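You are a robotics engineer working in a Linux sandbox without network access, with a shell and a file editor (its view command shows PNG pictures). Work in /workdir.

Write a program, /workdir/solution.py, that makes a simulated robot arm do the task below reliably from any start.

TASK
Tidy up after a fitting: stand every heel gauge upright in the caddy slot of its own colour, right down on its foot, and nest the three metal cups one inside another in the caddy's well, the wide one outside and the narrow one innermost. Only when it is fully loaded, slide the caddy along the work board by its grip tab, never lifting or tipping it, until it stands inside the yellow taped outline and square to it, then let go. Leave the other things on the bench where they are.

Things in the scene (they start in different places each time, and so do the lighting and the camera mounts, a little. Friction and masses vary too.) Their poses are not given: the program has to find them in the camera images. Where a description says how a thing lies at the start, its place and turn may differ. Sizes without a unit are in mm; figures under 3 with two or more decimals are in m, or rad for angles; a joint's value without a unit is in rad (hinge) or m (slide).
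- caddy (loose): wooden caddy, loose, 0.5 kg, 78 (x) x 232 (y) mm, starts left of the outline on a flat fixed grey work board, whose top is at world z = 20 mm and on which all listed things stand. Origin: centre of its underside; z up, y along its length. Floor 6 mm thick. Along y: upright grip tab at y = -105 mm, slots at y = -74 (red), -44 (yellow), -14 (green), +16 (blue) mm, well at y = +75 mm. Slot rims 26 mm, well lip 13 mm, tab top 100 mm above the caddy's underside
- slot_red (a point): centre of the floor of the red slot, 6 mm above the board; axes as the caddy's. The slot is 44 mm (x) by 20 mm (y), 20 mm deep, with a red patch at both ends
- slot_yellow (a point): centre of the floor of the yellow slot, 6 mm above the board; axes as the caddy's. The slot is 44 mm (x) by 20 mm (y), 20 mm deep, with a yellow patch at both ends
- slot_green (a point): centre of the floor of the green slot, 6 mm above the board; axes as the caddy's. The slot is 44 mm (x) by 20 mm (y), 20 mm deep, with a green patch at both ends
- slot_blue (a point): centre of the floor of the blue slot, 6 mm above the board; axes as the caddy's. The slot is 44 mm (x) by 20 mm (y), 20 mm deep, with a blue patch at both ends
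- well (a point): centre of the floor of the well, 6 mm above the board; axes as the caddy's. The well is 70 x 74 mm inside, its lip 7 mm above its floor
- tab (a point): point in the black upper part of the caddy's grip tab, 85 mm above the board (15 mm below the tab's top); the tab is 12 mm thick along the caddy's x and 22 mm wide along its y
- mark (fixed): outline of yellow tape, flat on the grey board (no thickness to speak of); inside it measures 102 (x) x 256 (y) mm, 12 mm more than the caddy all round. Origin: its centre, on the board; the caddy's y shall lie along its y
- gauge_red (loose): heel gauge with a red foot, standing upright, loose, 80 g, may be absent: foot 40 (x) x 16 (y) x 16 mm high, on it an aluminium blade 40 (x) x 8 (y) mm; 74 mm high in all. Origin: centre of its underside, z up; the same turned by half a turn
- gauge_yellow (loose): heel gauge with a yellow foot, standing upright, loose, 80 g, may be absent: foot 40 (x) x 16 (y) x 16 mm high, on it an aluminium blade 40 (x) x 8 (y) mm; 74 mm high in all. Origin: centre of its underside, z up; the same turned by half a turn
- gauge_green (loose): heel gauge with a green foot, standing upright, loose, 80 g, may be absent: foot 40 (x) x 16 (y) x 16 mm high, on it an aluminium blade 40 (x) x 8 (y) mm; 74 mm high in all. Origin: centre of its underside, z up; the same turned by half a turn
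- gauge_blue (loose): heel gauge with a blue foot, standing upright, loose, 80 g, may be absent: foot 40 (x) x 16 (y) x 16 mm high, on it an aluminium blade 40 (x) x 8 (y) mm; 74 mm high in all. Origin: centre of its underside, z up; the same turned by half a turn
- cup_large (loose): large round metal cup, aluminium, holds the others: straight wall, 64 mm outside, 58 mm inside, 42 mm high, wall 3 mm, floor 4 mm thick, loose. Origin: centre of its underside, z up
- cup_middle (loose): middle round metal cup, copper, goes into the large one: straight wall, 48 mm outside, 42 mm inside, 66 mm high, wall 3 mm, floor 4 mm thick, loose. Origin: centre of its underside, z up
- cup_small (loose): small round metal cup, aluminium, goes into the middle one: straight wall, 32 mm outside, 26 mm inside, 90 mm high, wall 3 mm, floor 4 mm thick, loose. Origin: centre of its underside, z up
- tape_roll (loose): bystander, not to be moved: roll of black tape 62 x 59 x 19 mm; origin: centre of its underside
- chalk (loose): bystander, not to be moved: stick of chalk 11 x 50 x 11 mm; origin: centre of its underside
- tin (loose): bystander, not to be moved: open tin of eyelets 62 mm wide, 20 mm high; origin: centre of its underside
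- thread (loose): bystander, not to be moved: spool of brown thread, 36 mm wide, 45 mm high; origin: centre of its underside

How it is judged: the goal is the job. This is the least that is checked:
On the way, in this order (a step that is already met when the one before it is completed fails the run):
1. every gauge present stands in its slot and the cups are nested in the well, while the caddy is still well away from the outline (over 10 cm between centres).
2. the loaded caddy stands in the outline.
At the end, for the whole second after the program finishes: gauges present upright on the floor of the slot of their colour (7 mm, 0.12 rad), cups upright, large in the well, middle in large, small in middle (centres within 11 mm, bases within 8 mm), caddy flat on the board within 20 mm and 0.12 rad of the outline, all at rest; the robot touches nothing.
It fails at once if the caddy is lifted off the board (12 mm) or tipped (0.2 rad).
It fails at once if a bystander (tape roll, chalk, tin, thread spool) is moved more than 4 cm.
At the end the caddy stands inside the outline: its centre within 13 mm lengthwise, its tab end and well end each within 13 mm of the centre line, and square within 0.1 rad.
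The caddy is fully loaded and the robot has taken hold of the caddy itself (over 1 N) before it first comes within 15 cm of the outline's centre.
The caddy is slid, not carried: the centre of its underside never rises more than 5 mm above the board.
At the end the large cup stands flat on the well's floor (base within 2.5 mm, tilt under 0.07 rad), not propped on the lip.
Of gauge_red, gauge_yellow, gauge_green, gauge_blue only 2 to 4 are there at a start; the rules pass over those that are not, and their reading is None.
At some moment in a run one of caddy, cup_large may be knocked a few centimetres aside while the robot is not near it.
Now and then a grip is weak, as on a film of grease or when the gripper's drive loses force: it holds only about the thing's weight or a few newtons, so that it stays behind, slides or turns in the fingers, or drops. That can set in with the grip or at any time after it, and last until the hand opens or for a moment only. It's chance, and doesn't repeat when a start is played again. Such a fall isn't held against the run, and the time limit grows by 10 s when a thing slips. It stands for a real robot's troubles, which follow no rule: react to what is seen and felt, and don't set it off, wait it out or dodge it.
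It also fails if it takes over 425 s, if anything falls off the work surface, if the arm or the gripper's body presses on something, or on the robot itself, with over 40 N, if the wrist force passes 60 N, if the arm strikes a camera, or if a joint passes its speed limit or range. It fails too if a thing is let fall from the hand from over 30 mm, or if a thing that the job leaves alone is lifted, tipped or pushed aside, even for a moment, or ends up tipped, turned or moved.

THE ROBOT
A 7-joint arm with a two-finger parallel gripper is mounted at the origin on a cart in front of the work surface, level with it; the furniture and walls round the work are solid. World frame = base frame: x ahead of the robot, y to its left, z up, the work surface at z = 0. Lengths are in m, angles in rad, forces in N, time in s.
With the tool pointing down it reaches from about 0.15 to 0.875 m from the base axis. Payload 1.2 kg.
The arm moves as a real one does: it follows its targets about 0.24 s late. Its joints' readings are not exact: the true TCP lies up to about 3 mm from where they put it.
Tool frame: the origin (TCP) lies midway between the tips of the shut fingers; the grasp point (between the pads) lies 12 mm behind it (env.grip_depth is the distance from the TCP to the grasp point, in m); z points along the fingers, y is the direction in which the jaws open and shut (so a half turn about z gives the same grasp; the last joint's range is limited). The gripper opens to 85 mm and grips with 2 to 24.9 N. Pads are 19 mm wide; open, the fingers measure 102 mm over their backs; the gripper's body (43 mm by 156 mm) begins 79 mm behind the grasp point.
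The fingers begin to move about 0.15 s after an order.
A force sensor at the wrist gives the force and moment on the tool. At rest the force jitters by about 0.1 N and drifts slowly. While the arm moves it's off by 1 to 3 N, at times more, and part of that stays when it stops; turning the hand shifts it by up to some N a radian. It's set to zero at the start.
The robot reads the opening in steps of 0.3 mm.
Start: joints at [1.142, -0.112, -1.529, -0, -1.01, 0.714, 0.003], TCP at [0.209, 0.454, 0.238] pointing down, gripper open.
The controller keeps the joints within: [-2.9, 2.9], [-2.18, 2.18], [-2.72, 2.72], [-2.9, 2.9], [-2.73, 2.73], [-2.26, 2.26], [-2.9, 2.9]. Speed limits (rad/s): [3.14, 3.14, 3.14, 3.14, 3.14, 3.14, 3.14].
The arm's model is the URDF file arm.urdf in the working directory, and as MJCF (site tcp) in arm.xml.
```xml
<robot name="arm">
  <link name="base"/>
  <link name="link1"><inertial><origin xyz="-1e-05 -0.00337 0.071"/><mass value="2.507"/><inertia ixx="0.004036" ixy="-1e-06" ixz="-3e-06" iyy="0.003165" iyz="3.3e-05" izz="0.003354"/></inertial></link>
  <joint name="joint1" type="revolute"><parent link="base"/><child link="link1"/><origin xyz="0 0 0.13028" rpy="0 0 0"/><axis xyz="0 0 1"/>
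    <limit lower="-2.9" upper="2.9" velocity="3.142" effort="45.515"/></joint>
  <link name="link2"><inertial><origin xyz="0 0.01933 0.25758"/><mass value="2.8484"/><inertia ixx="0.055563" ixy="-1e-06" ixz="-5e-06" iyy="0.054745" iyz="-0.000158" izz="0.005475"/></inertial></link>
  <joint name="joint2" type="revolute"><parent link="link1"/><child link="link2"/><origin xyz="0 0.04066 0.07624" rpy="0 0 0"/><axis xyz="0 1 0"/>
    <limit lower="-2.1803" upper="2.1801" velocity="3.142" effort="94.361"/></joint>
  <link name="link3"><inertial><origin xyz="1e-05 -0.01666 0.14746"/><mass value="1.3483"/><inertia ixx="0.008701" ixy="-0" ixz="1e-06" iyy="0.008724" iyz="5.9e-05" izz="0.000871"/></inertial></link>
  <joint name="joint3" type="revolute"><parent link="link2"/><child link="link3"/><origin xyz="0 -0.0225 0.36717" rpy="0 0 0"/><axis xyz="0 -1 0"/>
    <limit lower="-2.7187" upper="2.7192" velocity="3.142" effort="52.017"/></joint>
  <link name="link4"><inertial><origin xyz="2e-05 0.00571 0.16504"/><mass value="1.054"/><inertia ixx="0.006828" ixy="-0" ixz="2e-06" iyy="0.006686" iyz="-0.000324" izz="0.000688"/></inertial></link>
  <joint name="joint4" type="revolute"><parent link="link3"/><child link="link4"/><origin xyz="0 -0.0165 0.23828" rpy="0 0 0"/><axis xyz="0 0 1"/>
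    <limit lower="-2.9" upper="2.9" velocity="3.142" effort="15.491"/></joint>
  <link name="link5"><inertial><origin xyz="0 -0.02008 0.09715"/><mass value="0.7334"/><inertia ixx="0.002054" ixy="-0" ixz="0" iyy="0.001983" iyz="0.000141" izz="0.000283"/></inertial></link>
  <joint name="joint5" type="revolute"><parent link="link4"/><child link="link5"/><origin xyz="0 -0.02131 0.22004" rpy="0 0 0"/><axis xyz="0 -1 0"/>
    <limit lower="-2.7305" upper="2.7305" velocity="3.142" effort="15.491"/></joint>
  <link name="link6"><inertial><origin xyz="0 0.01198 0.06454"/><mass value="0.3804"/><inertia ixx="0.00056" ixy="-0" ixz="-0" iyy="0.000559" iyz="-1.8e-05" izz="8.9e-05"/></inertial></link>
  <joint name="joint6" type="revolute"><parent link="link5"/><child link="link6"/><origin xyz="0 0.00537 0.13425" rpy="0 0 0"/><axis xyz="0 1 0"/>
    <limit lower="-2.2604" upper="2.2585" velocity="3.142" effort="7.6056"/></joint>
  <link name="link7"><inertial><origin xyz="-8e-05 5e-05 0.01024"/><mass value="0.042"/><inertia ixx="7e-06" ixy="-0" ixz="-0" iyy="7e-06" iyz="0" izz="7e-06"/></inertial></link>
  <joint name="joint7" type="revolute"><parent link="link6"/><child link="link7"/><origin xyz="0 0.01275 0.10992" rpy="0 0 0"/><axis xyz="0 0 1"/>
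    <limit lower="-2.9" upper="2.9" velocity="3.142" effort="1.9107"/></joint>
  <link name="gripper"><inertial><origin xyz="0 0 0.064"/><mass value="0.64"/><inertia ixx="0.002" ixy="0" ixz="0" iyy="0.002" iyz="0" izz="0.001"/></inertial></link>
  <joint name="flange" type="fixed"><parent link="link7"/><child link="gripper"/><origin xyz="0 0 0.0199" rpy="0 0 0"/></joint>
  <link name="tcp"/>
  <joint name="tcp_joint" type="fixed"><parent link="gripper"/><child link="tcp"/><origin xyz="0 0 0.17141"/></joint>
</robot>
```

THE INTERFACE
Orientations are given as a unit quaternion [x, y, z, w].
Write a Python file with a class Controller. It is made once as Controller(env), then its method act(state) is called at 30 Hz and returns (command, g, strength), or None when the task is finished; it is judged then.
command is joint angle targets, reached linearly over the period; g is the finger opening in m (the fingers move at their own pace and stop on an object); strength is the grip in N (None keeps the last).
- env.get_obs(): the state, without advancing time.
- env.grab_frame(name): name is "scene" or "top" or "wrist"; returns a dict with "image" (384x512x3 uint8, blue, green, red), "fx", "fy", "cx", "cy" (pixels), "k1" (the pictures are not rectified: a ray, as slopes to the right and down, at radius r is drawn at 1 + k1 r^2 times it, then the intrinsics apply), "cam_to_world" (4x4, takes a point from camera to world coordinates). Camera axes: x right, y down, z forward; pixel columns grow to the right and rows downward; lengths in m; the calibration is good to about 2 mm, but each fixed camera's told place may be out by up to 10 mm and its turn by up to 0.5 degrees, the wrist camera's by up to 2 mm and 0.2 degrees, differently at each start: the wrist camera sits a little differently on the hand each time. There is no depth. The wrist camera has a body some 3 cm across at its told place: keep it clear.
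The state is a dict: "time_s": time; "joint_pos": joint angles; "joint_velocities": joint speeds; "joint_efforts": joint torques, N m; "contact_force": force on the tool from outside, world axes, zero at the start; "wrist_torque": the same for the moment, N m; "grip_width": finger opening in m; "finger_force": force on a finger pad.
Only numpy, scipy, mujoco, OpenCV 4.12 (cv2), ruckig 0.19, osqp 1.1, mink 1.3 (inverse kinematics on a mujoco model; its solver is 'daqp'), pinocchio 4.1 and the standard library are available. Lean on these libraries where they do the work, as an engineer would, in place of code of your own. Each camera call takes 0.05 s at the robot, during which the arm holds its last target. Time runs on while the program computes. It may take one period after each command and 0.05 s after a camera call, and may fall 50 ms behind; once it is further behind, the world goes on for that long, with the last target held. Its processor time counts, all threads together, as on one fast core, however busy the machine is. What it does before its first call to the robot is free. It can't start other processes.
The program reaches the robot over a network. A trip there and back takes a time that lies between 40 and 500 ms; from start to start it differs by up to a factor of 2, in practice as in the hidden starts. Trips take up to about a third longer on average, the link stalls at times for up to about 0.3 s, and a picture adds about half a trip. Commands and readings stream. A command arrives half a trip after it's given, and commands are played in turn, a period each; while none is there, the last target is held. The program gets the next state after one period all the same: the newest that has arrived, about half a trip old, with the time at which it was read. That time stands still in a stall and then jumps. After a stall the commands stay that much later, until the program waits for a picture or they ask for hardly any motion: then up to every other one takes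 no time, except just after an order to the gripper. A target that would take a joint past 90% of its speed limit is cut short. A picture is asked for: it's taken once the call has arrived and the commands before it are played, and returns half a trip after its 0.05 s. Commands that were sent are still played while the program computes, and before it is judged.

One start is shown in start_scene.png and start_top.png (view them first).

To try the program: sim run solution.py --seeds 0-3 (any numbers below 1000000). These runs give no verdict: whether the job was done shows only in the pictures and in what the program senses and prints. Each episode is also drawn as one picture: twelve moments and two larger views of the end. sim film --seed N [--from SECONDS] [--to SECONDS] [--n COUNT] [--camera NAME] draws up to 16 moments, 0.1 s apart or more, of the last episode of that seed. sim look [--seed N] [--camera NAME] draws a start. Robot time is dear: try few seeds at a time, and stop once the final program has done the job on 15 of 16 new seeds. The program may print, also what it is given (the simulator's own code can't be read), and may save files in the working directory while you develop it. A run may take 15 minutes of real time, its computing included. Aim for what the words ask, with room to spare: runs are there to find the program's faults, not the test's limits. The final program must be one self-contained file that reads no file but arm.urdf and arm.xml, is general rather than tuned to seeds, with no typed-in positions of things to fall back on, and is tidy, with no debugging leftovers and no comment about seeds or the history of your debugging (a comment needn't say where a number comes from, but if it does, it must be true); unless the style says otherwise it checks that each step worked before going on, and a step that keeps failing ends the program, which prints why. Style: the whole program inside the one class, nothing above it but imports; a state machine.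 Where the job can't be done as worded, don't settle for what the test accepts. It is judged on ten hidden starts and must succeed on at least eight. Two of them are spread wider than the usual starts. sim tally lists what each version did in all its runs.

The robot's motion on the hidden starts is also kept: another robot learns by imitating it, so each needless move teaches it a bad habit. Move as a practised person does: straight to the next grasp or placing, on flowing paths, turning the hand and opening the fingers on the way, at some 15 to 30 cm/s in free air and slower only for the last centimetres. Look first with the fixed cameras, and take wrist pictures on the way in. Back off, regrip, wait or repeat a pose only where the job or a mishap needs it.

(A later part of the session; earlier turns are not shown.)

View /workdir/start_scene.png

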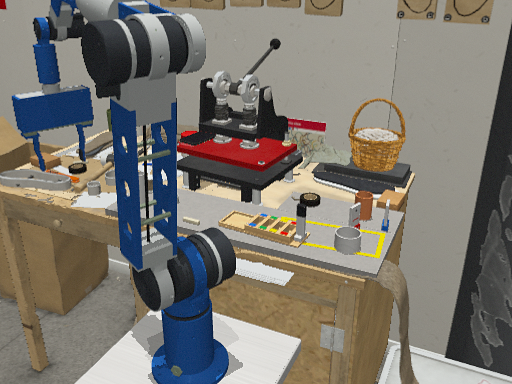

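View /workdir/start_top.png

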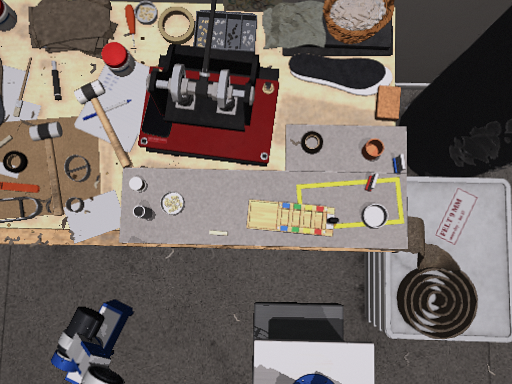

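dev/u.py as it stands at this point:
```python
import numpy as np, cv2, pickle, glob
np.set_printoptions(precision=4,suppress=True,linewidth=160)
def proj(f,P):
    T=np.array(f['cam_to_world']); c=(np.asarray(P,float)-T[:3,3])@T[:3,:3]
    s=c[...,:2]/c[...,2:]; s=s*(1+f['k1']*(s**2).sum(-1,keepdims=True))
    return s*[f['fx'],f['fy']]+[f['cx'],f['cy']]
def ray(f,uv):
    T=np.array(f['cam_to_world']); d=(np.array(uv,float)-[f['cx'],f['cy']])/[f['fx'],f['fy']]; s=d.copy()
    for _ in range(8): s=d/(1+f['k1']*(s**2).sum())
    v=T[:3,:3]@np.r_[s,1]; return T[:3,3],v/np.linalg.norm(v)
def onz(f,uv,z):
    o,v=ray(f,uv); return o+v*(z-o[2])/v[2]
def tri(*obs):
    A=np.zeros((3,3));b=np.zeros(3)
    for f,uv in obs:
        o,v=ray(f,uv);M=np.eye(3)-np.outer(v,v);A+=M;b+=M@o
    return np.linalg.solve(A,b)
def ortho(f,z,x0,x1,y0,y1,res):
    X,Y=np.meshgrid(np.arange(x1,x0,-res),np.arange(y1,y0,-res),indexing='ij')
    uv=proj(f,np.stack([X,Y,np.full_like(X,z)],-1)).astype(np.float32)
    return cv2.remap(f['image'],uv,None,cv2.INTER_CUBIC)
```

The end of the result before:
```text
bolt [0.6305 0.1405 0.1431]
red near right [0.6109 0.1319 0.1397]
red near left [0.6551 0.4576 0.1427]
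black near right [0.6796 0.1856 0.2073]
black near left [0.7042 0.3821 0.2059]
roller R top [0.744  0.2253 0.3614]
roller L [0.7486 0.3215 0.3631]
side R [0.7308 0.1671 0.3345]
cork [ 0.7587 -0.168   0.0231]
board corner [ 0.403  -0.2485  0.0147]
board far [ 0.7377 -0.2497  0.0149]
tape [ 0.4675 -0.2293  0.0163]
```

```bash
cd /workdir; cat > dev/base.py <<'E'
import numpy as np, pickle, time, mujoco, mink
from scipy.spatial.transform import Rotation as Rot
class Base:
    def __init__(s, env):
        s.env=env; s.m=mujoco.MjModel.from_xml_path('arm.xml'); s.cfg=mink.Configuration(s.m); s.fkc=mink.Configuration(s.m)
        s.task=mink.FrameTask('tcp','site',position_cost=10,orientation_cost=3)
        s.post=mink.PostureTask(s.m,cost=np.array([.001,.02,.02,.05,.02,.02,.001]))
        s.lim=[mink.ConfigurationLimit(s.m)]
        s.gen=None; s.log=[]; s.pics=[]; s.g=0.085; s.f=15.
    def fk(s,q):
        s.fkc.update(np.array(q)); return s.fkc.get_transform_frame_to_world('tcp','site').as_matrix()
    def ik(s,p,R):
        s.task.set_target(mink.SE3.from_rotation_and_translation(mink.SO3.from_matrix(R.as_matrix()),p))
        for _ in range(2):
            s.cfg.integrate_inplace(mink.solve_ik(s.cfg,[s.task,s.post],1.,'daqp',limits=s.lim),1.)
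        return s.cfg.q.copy()
    def down(s,yaw): return Rot.from_euler('z',yaw)*Rot.from_matrix(np.diag([-1.,1,-1]))
    def move(s,p,yaw,T):
        p0,R0=s.p.copy(),s.R; d=(s.down(yaw)*R0.inv()).as_rotvec(); n=int(T*30)
        for i in range(1,n+1):
            t=i/n; u=t**3*(10-15*t+6*t*t); s.p=p0+u*(np.array(p)-p0); s.R=Rot.from_rotvec(d*u)*R0
            s.q=s.ik(s.p,s.R); yield
    def wait(s,T):
        for i in range(int(T*30)): yield
    def pic(s,c,tag):
        f=s.env.grab_frame(c); f=dict(f,cam=c,tag=tag,obs=s.env.get_obs(),qcmd=s.q.copy()); s.pics.append(f); return f
    def act(s,st):
        s.st=st
        if s.gen is None:
            s.q=np.array(st['joint_pos']); s.cfg.update(s.q); s.post.set_target(s.q); T=s.fk(s.q); s.p=T[:3,3]; s.R=Rot.from_matrix(T[:3,:3]); s.gen=s.run()
        try: next(s.gen)
        except StopIteration:
            pickle.dump(dict(log=s.log,pics=s.pics),open(f'data/{s.name}_{int(time.time())}.pkl','wb')); return None
        s.log.append(dict(st,qcmd=s.q.copy(),g=s.g))
        return s.q,s.g,s.f
E
cat dev/base.py > dev/probe1.py; cat >> dev/probe1.py <<'E'
class Controller(Base):
    name='p1'
    def run(s):
        for c in ('top','scene','wrist'): s.pic(c,'start')
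        for tag,p,yaw,g in [('left',(0.5,0.42,0.2),0,.085),('large',(0.507,0.30,0.11),0,.085),('caddy',(0.55,0.12,0.15),0,.04),('well',(0.56,0.19,0.12),0,0.064),('red',(0.55,0.04,0.135),0,.008),('green',(0.486,-0.04,0.135),0.1,.03),('blue',(0.595,-0.055,0.135),0.45,.03),('mid',(0.685,-0.11,0.135),0,.075),('small',(0.68,-0.20,0.15),0,.06),('tab',(0.55,0.0,0.16),-1.57,.04)]:
            s.g=g
            yield from s.move(p,yaw,1.3)
            s.pic('wrist',tag+'0')
            yield from s.wait(0.7)
            s.pic('wrist',tag+'1')
            if tag in('red','green','tab','small'): s.pic('scene',tag); s.pic('top',tag)
        s.g=0
        yield from s.move((0.45,0.15,0.16),0,1.3)
        yield from s.move((0.45,0.15,0.032),0,1.3)
        yield from s.wait(0.5)
        s.pic('scene','low'); s.pic('wrist','low')
        for i in range(200):
            s.p=s.p-[0,0,0.00012]; s.q=s.ik(s.p,s.R); yield
            if s.st['contact_force'][2]>10: break
        yield from s.wait(0.7)
        yield from s.move((0.45,0.15,0.1),0,1.0)
E
time sim run dev/probe1.py --seeds 0
cat > dev/mont.py <<'E'
import sys; sys.path.insert(0,'/workdir/dev')
from u import *
def mont(ims,out,cols=3,labels=None):
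    ims=[i.copy() for i in ims]
    if labels:
        for i,l in zip(ims,labels): cv2.putText(i,l,(4,16),0,0.55,(255,0,255),2)
    while len(ims)%cols: ims.append(ims[0]*0)
    cv2.imwrite(out,np.vstack([np.hstack(ims[i:i+cols]) for i in range(0,len(ims),cols)]))
E
python - <<'E'
import sys; sys.path.insert(0,'dev')
from mont import *
o=pickle.load(open(sorted(glob.glob('data/p1*'))[-1],'rb'))
P=[f for f in o['pics'] if f['cam']=='wrist' and not f['tag'].endswith('1')]
mont([f['image'] for f in P],'/tmp/a.png',4,[f['tag'] for f in P])
P=[f for f in o['pics'] if f['cam']!='wrist' and f['tag']!='start']
mont([f['image'] for f in P],'/tmp/b.png',3,[f['tag'] for f in P])
E
```

View /tmp/a.png

View /tmp/b.png

```text
seed 0: ran (43.98 s)
  peaks (forces smoothed over 0.04 s; joint_speed as a share of its limit): {'wrist_N': 14.84, 'joint_speed': 0.8}
seed 0 drawn, picture: /workdir/pics/film_2_0.png
1 run

real	0m43.135s
user	0m0.029s
sys	0m0.004s
```

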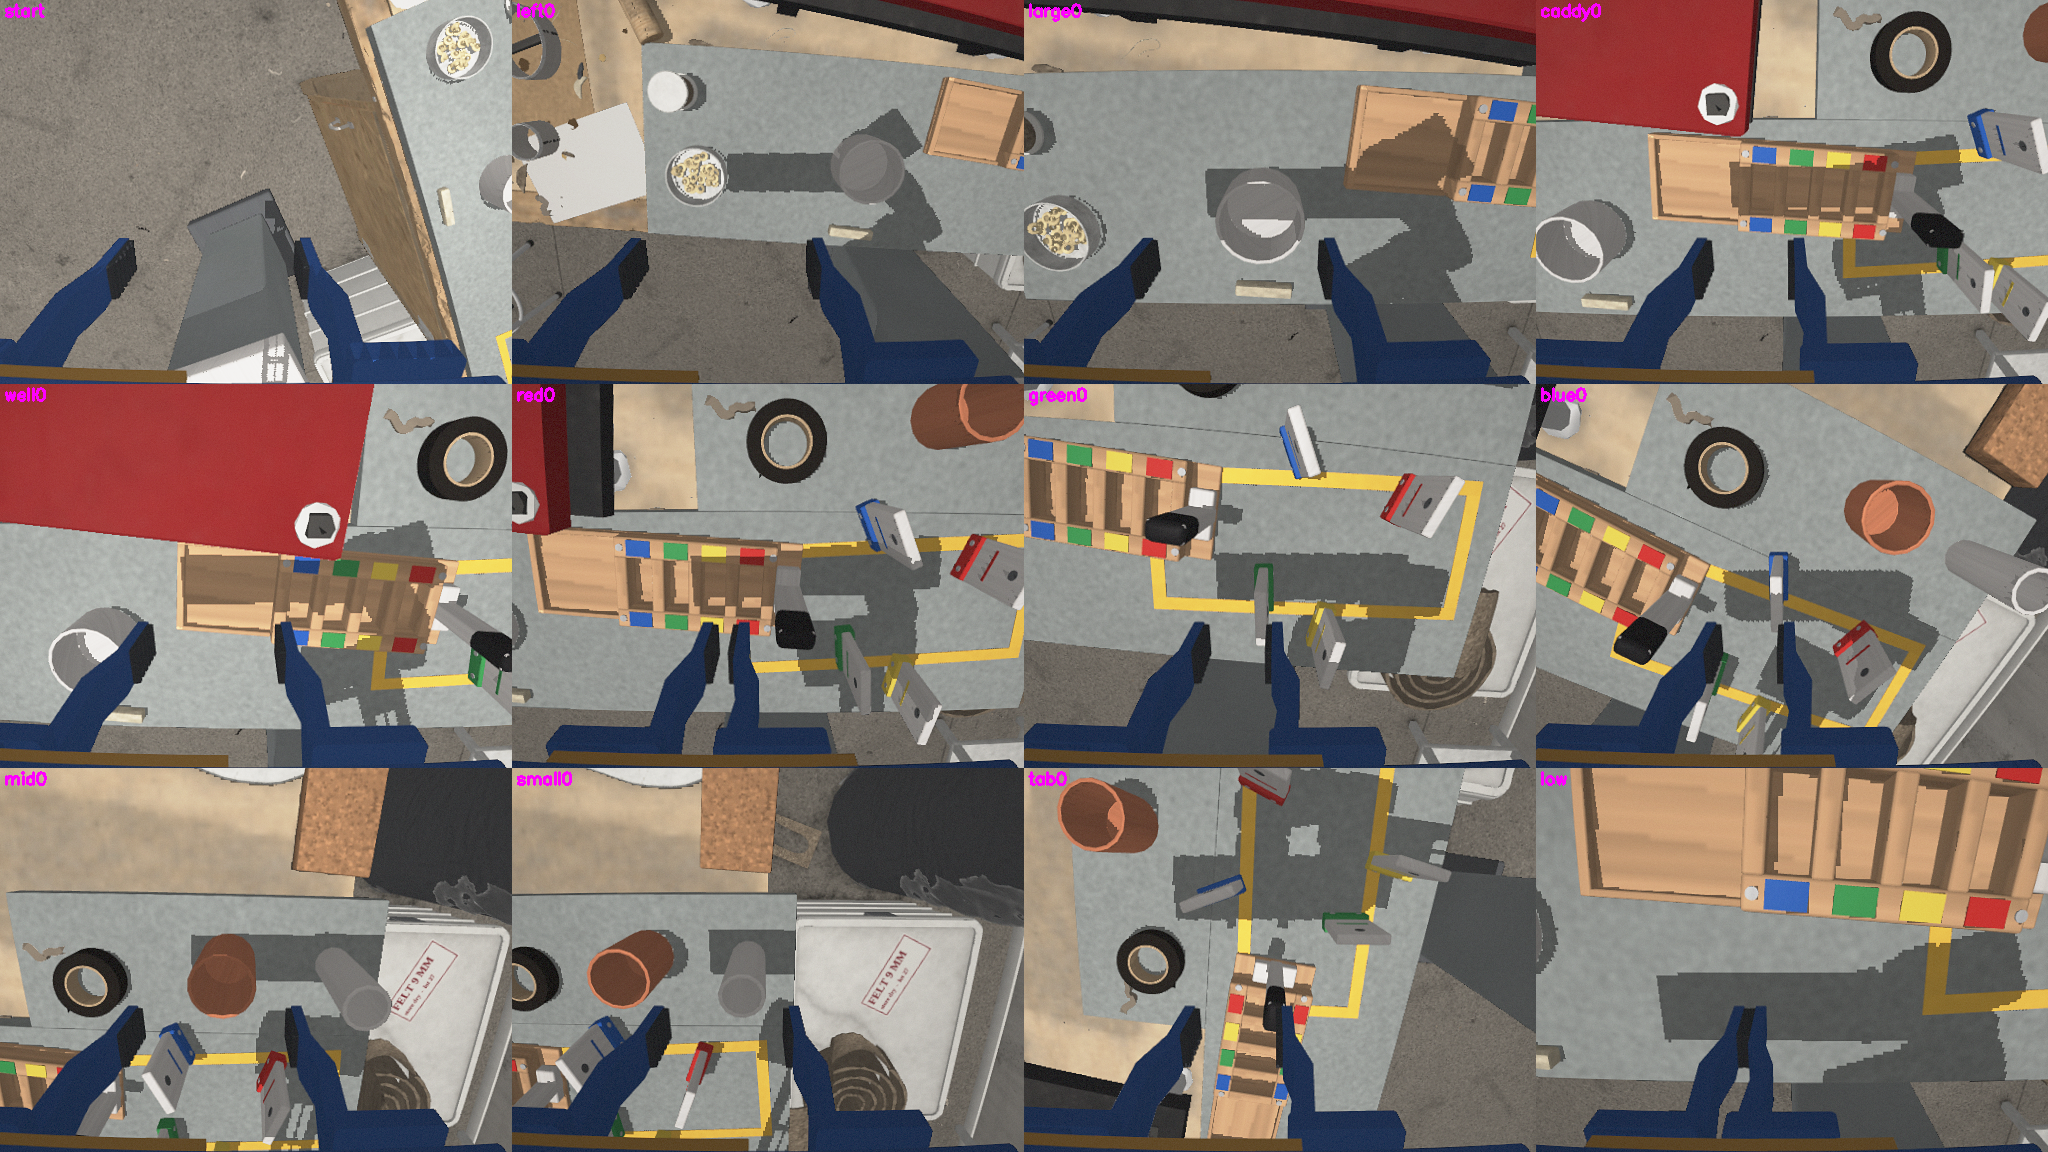

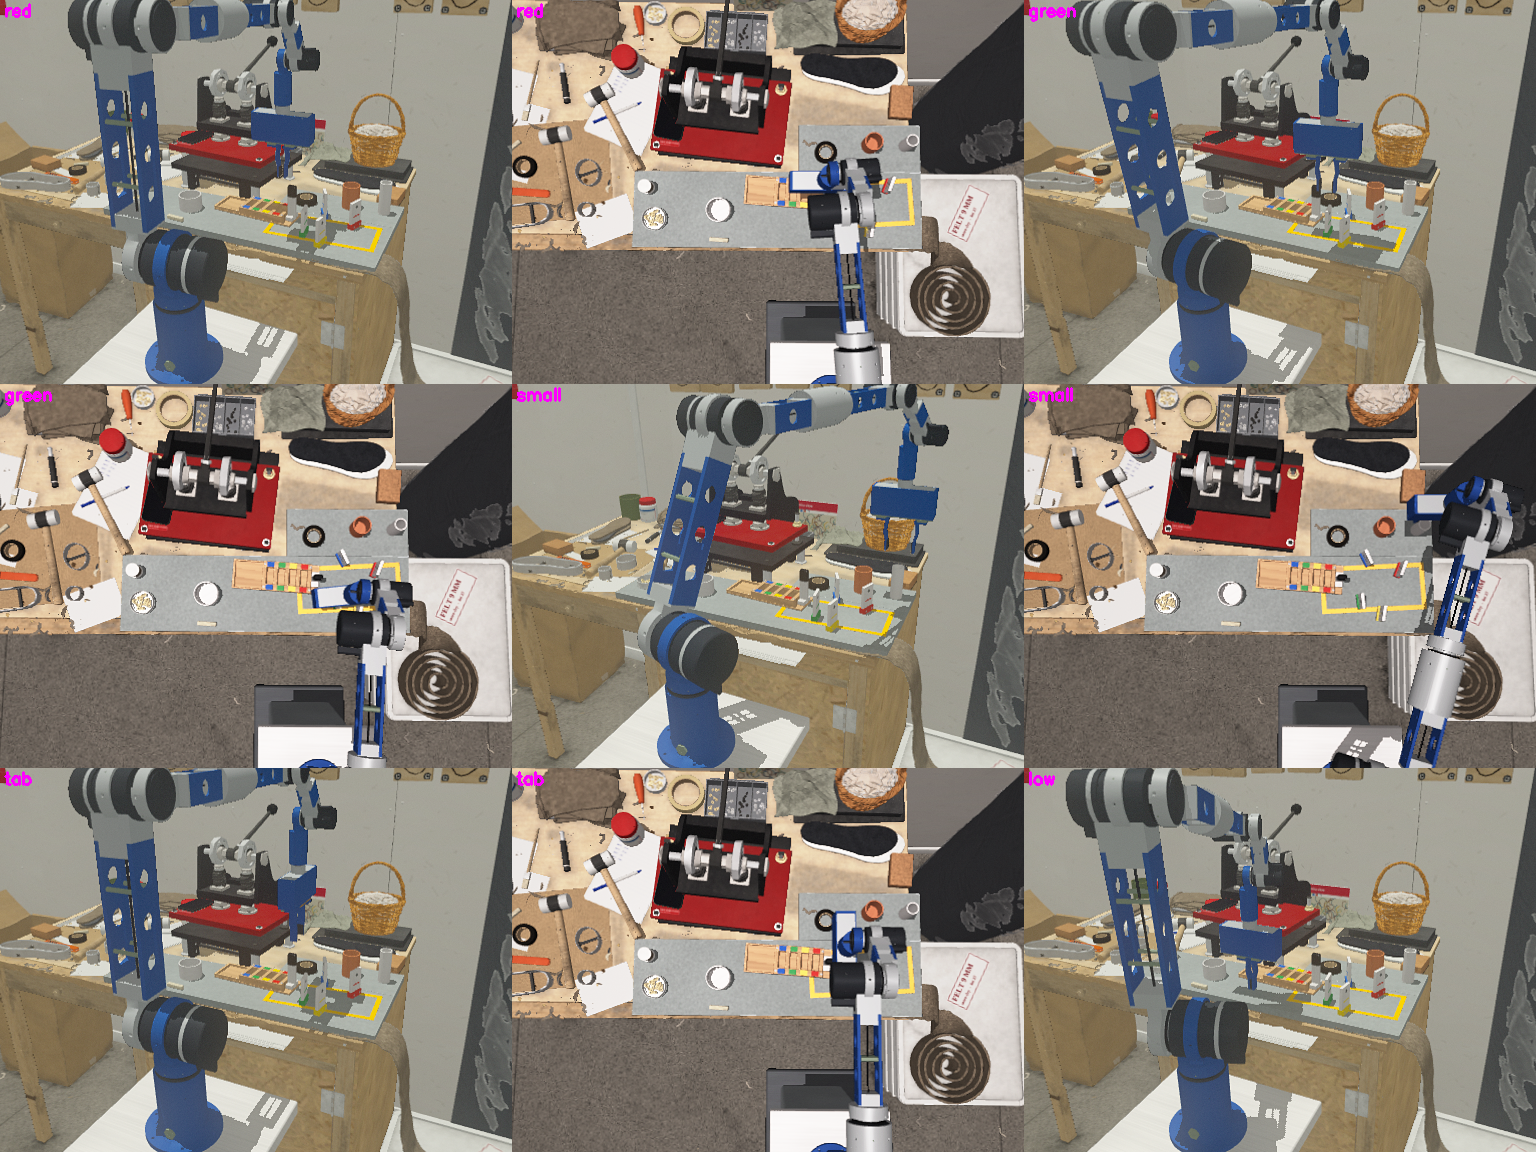

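```bash
cd /workdir; python - <<'E'
import sys; sys.path.insert(0,'dev')
from mont import *
from base import *
b=Base(None)
o=pickle.load(open(sorted(glob.glob('data/p1*'))[-1],'rb'))
L=o['log']; t=np.array([l['time_s'] for l in L]); P=np.array([b.fk(l['joint_pos'])[:3,3] for l in L]); C=np.array([b.fk(l['qcmd'])[:3,3] for l in L]); F=np.array([l['contact_force'] for l in L])
for f in o['pics']:
    if f['cam']=='wrist':
        T=b.fk(f['obs']['joint_pos']); M=np.linalg.inv(T)@f['cam_to_world']; Tc=b.fk(f['qcmd'])
        print(f['tag'].ljust(8),'%.2f'%f['obs']['time_s'],'mount',M[:3,3]*1000,Rot.from_matrix(M[:3,:3]).as_rotvec(),'err',(T-Tc)[:3,3]*1000, (f['obs']['joint_pos']-f['qcmd'])*1000)
for i in range(len(L)-130,len(L)-15,3): print('%.3f'%t[i],C[i]*1000,P[i]*1000,F[i])
print()
for i in range(55,135,2): print('%.3f'%t[i],C[i]*1000,P[i]*1000,F[i],L[i]['g'],L[i]['grip_width'])
print(np.array([l['qcmd'] for l in L[::60]]))
E
```

```bash
cd /workdir; python - <<'E'
import sys; sys.path.insert(0,'dev')
from mont import *
o=pickle.load(open(sorted(glob.glob('data/p1*'))[-1],'rb'))
P={f['tag']:f for f in o['pics'] if f['cam']=='wrist'}
mont([cv2.resize(P[k]['image'][90:330,100:420],None,fx=3,fy=3,interpolation=cv2.INTER_NEAREST) for k in ('red1','green1','large1','small1')],'/tmp/a.png',2)
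E
```

View /tmp/a.png

```text
start    0.99 mount [ -81.4815  -19.6286 -152.926 ] [-0.2373  0.2376 -1.5585] err [-0.053  -0.0854 -0.0273] [ 0.0117 -0.0082 -0.0387  0.0168 -0.1318  0.1102 -0.0207]
left0    2.68 mount [ -69.2248  -13.4618 -154.236 ] [-0.233   0.2452 -1.6087] err [-4.2564 -2.6581 -1.4636] [  0.9804  -9.2366 -12.6042   0.1958  -5.3807  -5.4539 -13.0236]
left1    3.76 mount [ -81.4915  -19.6426 -152.931 ] [-0.2373  0.2376 -1.5585] err [-0.062   0.0647 -0.0003] [ 0.1258  0.0062  0.0089  0.018  -0.0124  0.0137  0.2937]
large0   5.44 mount [ -81.5672  -15.1513 -156.705 ] [-0.2378  0.2403 -1.5567] err [-0.0128  1.4839  1.6941] [ 1.8928  1.8489  5.2976  0.4112 -0.4645  4.3609  2.6413]
large1   6.53 mount [ -81.4745  -19.5997 -152.9321] [-0.2374  0.2376 -1.5585] err [0.0087 0.0078 0.0174] [-0.02   -0.0208  0.0041  0.0349  0.0391  0.0281 -0.0842]
caddy0   8.21 mount [ -78.726   -13.7922 -149.3663] [-0.2415  0.2436 -1.5548] err [-0.9241  1.9633 -1.8645] [ 3.6436  0.2011 -3.3606  0.1649  0.6988 -2.2216  5.9044]
caddy1   9.30 mount [ -81.4891  -19.5743 -152.9325] [-0.2373  0.2376 -1.5586] err [-0.0266  0.0741 -0.0497] [-0.0547  0.0672 -0.0181  0.2676 -0.0163 -0.0272 -0.0409]
well0    11.01 mount [ -80.4742  -22.0888 -154.6891] [-0.237   0.2378 -1.5614] err [0.119  0.0875 0.6061] [-0.0577 -1.9248 -0.8616  0.1949 -0.913  -2.4457 -2.2214]
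well1    12.08 mount [ -81.4969  -19.639  -152.9276] [-0.2373  0.2376 -1.5585] err [ 0.0152 -0.0101  0.0124] [-0.0212 -0.0149  0.0072 -0.0049 -0.004  -0.0275  0.0245]
red0     13.78 mount [ -81.9597  -14.1445 -152.2988] [-0.2386  0.2383 -1.5557] err [-0.1656  2.0934 -0.1641] [3.3803 1.2312 0.8715 0.5804 0.6693 1.9186 4.8572]
red1     14.86 mount [ -81.4828  -19.596  -152.9365] [-0.2373  0.2376 -1.5586] err [-0.0044 -0.0086 -0.0084] [-0.0337  0.0122 -0.0024  0.0253 -0.0039  0.0047 -0.0093]
green0   17.29 mount [ -84.1578  -17.8426 -152.9928] [-0.2382  0.2371 -1.5527] err [1.2742 1.0872 0.0999] [ 2.8641  3.209   2.9756 -0.525   1.2497  1.3478  5.9923]
green1   18.38 mount [ -81.4906  -19.6078 -152.9379] [-0.2373  0.2376 -1.5586] err [-0.0041 -0.0169 -0.0077] [-0.0416  0.009  -0.0089  0.0076  0.0196  0.0209 -0.025 ]
blue0    20.79 mount [ -77.5706  -17.0818 -152.7162] [-0.2373  0.2351 -1.5444] err [-1.9107  1.5666 -0.2541] [ 2.3376 -5.6664 -6.4634 -0.0066 -1.9231 -3.7874  7.0877]
blue1    21.88 mount [ -81.2895  -19.9966 -152.9343] [-0.2373  0.2375 -1.5579] err [-0.0406 -0.3104 -0.0037] [-0.5301 -0.0107 -0.016   0.0098 -0.0184 -0.0064 -0.0078]
mid0     23.57 mount [ -77.6943  -18.218  -152.8277] [-0.2342  0.2401 -1.5733] err [-1.4837 -0.3663 -0.155 ] [-0.9993 -4.0553 -5.1092  0.2473 -1.6621 -3.5212 -4.3044]
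mid1     24.72 mount [ -81.4835  -19.6194 -152.9325] [-0.2373  0.2376 -1.5585] err [ 0.0127  0.0422 -0.0043] [ 0.0524  0.0067  0.0032  0.0183 -0.0141 -0.0353  0.3345]
small0   26.41 mount [ -81.2395  -17.4738 -152.2842] [-0.2372  0.2373 -1.556 ] err [-0.1516  0.7762 -0.322 ] [ 0.8664 -0.851  -1.6091  0.2247 -0.3316 -1.1496  2.3673]
small1   27.51 mount [ -81.5021  -19.5676 -152.9151] [-0.2374  0.2375 -1.5586] err [0.009  0.0199 0.009 ] [-0.0662 -0.0192 -0.0093  0.1731  0.0116 -0.0039 -0.0175]
tab0     30.15 mount [ -91.2109   -8.4034 -152.6712] [-0.2311  0.2484 -1.627 ] err [ 4.3236 -1.6104  1.4125] [ -3.0496  11.1075  13.3886   0.1666   4.2178   8.0179 -43.2896]
tab1     31.26 mount [ -81.4463  -19.6239 -152.9253] [-0.2373  0.2376 -1.5586] err [ 0.0024 -0.1135  0.0321] [-0.1612 -0.0442  0.0112 -0.0607  0.0203  0.0419  0.1464]
low      35.85 mount [ -81.4861  -19.6202 -152.9502] [-0.2373  0.2376 -1.5585] err [0.0346 0.0074 0.0191] [-0.0027 -0.0144  0.0191 -0.007   0.0488 -0.0054 -0.01  ]
38.125 [450.0031 150.0011  23.7237] [449.9915 150.0057  25.4676] [ 1.9629 -2.5886  0.3953]
38.225 [450.0031 150.0011  23.3637] [449.9984 150.0075  25.1106] [ 1.8883 -2.5168  0.2726]
38.325 [450.0031 150.0011  23.0037] [450.0227 149.9993  24.7583] [ 2.4912 -2.3137  0.2455]
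38.417 [450.0031 150.0011  22.6437] [450.0001 149.9947  24.4265] [ 2.2369 -2.5396  0.282 ]
38.517 [450.0031 150.0011  22.2837] [450.007  150.0052  24.0612] [ 2.1885 -2.4475  0.1787]
38.625 [450.0031 150.0011  21.9237] [449.9999 150.0058  23.6739] [ 2.1508 -2.4882 -0.154 ]
38.725 [450.0031 150.0011  21.5637] [450.008  150.0031  23.3168] [ 2.303  -2.1189 -0.0002]
38.825 [450.0031 150.0011  21.2037] [450.0112 150.0063  22.9607] [ 2.1818 -2.1435 -0.0352]
38.925 [450.0031 150.0011  20.8438] [450.0191 150.0064  22.6018] [ 2.3266 -2.3452  0.1179]
39.017 [450.0031 150.0011  20.4838] [450.0125 150.0014  22.2598] [ 2.2651 -2.1438  0.0465]
39.100 [450.0031 150.0011  20.1238] [450.008  149.9973  21.9639] [ 2.0733 -1.9172  0.1932]
39.208 [450.0031 150.0011  19.7638] [450.0031 149.9989  21.5749] [ 1.9609 -1.9343  0.0389]
39.317 [450.0031 150.0011  19.4038] [450.003  150.0062  21.1792] [ 2.016  -2.1191  0.0141]
39.417 [450.0031 150.0011  19.0438] [450.0122 150.0131  20.8282] [ 2.0142 -2.1247  0.1404]
39.517 [450.0031 150.0011  18.6838] [450.0211 150.004   20.4771] [ 1.8617 -1.9986  0.0185]
39.600 [450.0031 150.0011  18.3238] [450.0091 150.001   20.1751] [ 2.1411 -1.8722  0.1433]
39.725 [450.0031 150.0011  17.9638] [450.0074 150.0005  19.7165] [ 2.2948 -2.0572  0.2394]
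39.817 [450.0031 150.0011  17.6038] [450.0147 150.0003  19.3852] [ 1.9179 -2.1669  0.2932]
39.925 [450.0031 150.0011  17.2438] [450.0132 149.9954  19.0005] [ 2.2127 -1.9826  0.3255]
40.025 [450.0031 150.0011  16.8838] [450.025  150.0138  18.6588] [ 2.046  -1.9188  0.5033]
40.108 [450.0031 150.0011  16.5238] [450.0253 149.9965  18.6245] [ 1.8157 -2.0895  1.1417]
40.225 [450.0031 150.0011  16.1638] [450.0293 149.9949  18.6035] [ 1.2859 -2.2096  3.4058]
40.325 [450.0031 150.0011  15.8038] [450.0467 150.0067  18.6025] [ 0.8985 -2.4911  4.9396]
40.425 [450.0031 150.0011  15.4438] [450.0275 150.0046  18.5725] [ 0.4568 -2.4657  6.5862]
40.500 [450.0031 150.0011  15.0838] [450.0348 149.9998  18.5637] [ 0.2746 -2.5961  7.387 ]
40.617 [450.0031 150.0011  14.7238] [450.0456 150.0048  18.5568] [-0.0497 -2.6098  8.616 ]
40.725 [450.0031 150.0011  14.3638] [450.0508 150.0159  18.5521] [-0.3445 -2.6843  9.8209]
40.817 [450.0031 150.0011  14.3638] [450.0501 150.0098  18.5475] [-0.4375 -2.6675 10.818 ]
40.925 [450.0031 150.0011  14.3638] [450.0415 150.0118  18.5375] [-1.0552 -2.8497 11.8254]
41.025 [450.0031 150.0011  14.3638] [450.0271 150.0039  18.5173] [-1.2678 -2.8552 12.9619]
41.100 [450.0031 150.0011  14.3638] [450.0411 150.0006  18.521 ] [-1.4779 -3.0492 13.7459]
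41.225 [450.0031 150.0011  14.3638] [450.0488 149.9983  18.5167] [-1.5303 -3.0536 14.2067]
41.325 [450.0031 150.0011  14.3638] [450.0361 150.0122  18.5141] [-1.5543 -3.046  14.4198]
41.425 [450.0031 150.0011  14.3638] [450.0397 150.0067  18.5121] [-1.5147 -3.0375 14.3878]
41.525 [450.0031 150.0011  15.0969] [450.0378 150.0026  18.5099] [-1.6574 -3.1426 14.351 ]
41.617 [450.0031 150.0011  19.324 ] [450.0447 149.9947  18.522 ] [-1.6382 -3.077  14.3036]
41.717 [450.0031 150.001   28.3298] [450.0361 150.01    18.5027] [-1.4731 -3.0057 14.2351]
41.817 [450.0031 150.001   41.549 ] [450.0372 150.0078  18.503 ] [-1.6686 -3.188  14.2952]
41.925 [450.003  150.001   57.1833] [450.0341 150.0093  18.5124] [-1.6196 -3.0883 14.3961]

3.208 [499.9935 419.9945 199.998 ] [500.0897 419.7306 200.091 ] [ 2.1823 -2.3699 -0.2314] 0.085 0.084537
3.283 [499.9935 419.9945 199.998 ] [500.021  419.8622 200.0436] [ 2.182  -2.3152 -0.0576] 0.085 0.084537
3.325 [499.9935 419.9945 199.998 ] [500.0098 419.8935 200.0486] [ 2.3299 -2.3933 -0.0963] 0.085 0.084537
3.792 [500.0022 419.8449 199.8858] [499.9377 420.0659 200.0003] [ 2.149  -2.2372 -0.0379] 0.085 0.084537
3.858 [500.0579 418.8909 199.1703] [499.9427 420.0566 200.0077] [ 2.0847 -2.2857 -0.0043] 0.085 0.084537
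3.908 [500.1933 416.5714 197.4307] [499.9326 420.0581 199.9886] [ 2.1758 -2.1501 -0.1585] 0.085 0.084537
3.992 [500.4273 412.5628 194.4242] [499.9344 420.0627 199.9985] [ 2.1658 -2.1    -0.0662] 0.085 0.084537
4.042 [500.7668 406.7482 190.0633] [499.927  420.0714 200.0079] [ 2.1748 -2.1783 -0.0447] 0.085 0.084537
4.125 [501.2082 399.1869 184.3924] [499.9468 420.0653 199.9993] [ 2.0624 -2.2523 -0.022 ] 0.085 0.084537
4.175 [501.7396 390.084  177.5652] [499.9353 420.0583 199.999 ] [ 2.0556 -2.2197 -0.0168] 0.085 0.084537
4.258 [502.3423 379.7591 169.8216] [499.9612 420.101  200.0082] [ 2.2518 -2.4225  0.0343] 0.085 0.084537
4.325 [502.9927 368.6165 161.4646] [500.2887 420.2461 199.5546] [ 1.7782 -2.1612  0.318 ] 0.085 0.084537
4.392 [503.6641 357.1137 152.8376] [500.0783 419.8358 197.1444] [ 1.7747 -1.4062 -0.0348] 0.085 0.084537
4.450 [504.3284 345.7316 144.3011] [498.4384 417.5476 194.0609] [ 1.5125 -0.3825 -0.5549] 0.085 0.084537
4.525 [504.9581 334.9432 136.2098] [499.6081 409.9852 189.1935] [ 2.7133 -1.1937 -0.3036] 0.085 0.084537
4.592 [505.5277 325.1832 128.8898] [500.3343 401.9386 183.8737] [ 2.583  -2.0538 -0.769 ] 0.085 0.084537
4.633 [506.016  316.8174 122.6156] [500.9536 396.2824 180.0839] [ 2.8573 -1.8479 -0.2193] 0.085 0.084537
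4.717 [506.4073 310.1121 117.5866] [502.1321 384.1682 171.5213] [ 1.6694 -2.8073  0.307 ] 0.085 0.084537
4.792 [506.6938 305.2032 113.905 ] [503.101  372.2955 162.9412] [ 1.7441 -2.4923 -0.4357] 0.085 0.084537
4.842 [506.8769 302.0659 111.552 ] [503.7019 364.0923 156.9213] [ 1.9405 -2.7003 -0.0589] 0.085 0.084537
4.925 [506.9693 300.4837 110.3654] [504.6231 350.4251 146.8712] [ 2.5015 -1.9813  0.7595] 0.085 0.084537
4.975 [506.9964 300.018  110.0161] [505.2012 342.3142 141.0487] [ 2.2783 -3.0523 -0.0635] 0.085 0.084537
5.058 [506.9976 299.9986 110.0015] [506.1634 329.0124 132.0422] [ 2.0045 -3.2536 -0.9311] 0.085 0.084537
5.492 [506.9976 299.9986 110.0015] [506.9462 301.095  111.1851] [ 2.0623 -2.5167  0.2417] 0.085 0.084537
5.575 [506.9976 299.9986 110.0015] [506.9195 300.7901 110.7453] [ 2.0396 -2.2653 -0.0463] 0.085 0.084537
5.633 [506.9976 299.9986 110.0015] [506.8516 300.6935 110.5448] [ 1.8629 -2.1888 -0.007 ] 0.085 0.084537
5.708 [506.9976 299.9986 110.0015] [506.8    300.6387 110.3538] [ 2.1859 -2.4877  0.0687] 0.085 0.084537
5.775 [506.9976 299.9986 110.0015] [506.7836 300.5918 110.2615] [ 2.1482 -2.3842  0.1429] 0.085 0.084537
5.842 [506.9976 299.9986 110.0015] [506.778  300.5358 110.1804] [ 2.2805 -2.3846 -0.0878] 0.085 0.084537
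5.908 [506.9976 299.9986 110.0015] [506.7918 300.458  110.1293] [ 2.1537 -2.2438 -0.0581] 0.085 0.084537
5.967 [506.9976 299.9986 110.0015] [506.809  300.4037 110.0946] [ 2.2284 -2.3928  0.1522] 0.085 0.084537
6.025 [506.9976 299.9986 110.0015] [506.8243 300.3558 110.0659] [ 2.1768 -2.1764  0.055 ] 0.085 0.084537
6.108 [506.9976 299.9986 110.0015] [506.8783 300.2401 110.0465] [ 2.1316 -2.215   0.0034] 0.085 0.084537
6.567 [507.0512 299.7741 110.0514] [507.0082 300.0093 110.0193] [ 2.1383 -2.3165 -0.2122] 0.04 0.084537
6.633 [507.3931 298.3431 110.3694] [507.0254 299.989  110.0323] [ 2.1183 -2.101  -0.0614] 0.04 0.084537
6.692 [508.2243 294.8637 111.1426] [507.019  300.007  110.0219] [ 2.1707 -2.1698 -0.0523] 0.04 0.084537
6.758 [509.6608 288.8505 112.4789] [507.0246 299.9965 110.0205] [ 2.1588 -2.1786 -0.0202] 0.04 0.084537
6.833 [511.7446 280.1283 114.4172] [507.0325 299.9881 110.0266] [ 1.9971 -2.0899 -0.0407] 0.04 0.084537
6.900 [514.4543 268.786  116.9377] [507.0294 299.9762 110.0154] [ 1.9994 -2.2757  0.1331] 0.04 0.084537
6.958 [517.7164 255.1311 119.9721] [507.085  299.9083 110.0578] [ 2.0545 -2.1731 -0.0675] 0.04 0.080352
[[ 1.1416 -0.1078 -1.5338  0.0029 -1.0155  0.7111  0.0035]
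 [ 0.701   0.2762 -1.2173  0.     -0.8525  0.7956  0.701 ]
 [ 0.5369  0.1554 -1.5195  0.     -0.8612  0.6055  0.5369]
 [ 0.2176  0.0688 -1.5313  0.     -0.9072  0.6343  0.2176]
 [ 0.3296  0.1549 -1.5007  0.     -0.8659  0.6201  0.3296]
 [ 0.0754  0.0476 -1.5814  0.     -0.9069  0.6057  0.0753]
 [-0.079  -0.1139 -1.7317  0.     -0.9614  0.5625 -0.179 ]
 [-0.0896  0.162  -1.4643  0.     -0.8703  0.6451 -0.5396]
 [-0.157   0.4011 -1.193   0.     -0.7904  0.7569 -0.157 ]
 [-0.2839  0.4332 -1.1268  0.     -0.7814  0.8002 -0.2836]
 [ 0.0028  0.0322 -1.5481  0.     -0.9241  0.6371  1.5726]
 [ 0.325  -0.1128 -1.8384  0.     -0.9289  0.487   0.325 ]
 [ 0.325  -0.0629 -1.9003  0.     -0.8797  0.4245  0.325 ]
 [ 0.325  -0.0547 -1.9078  0.     -0.8725  0.4161  0.325 ]
 [ 0.325  -0.0464 -1.915   0.     -0.8653  0.4078  0.325 ]]
```

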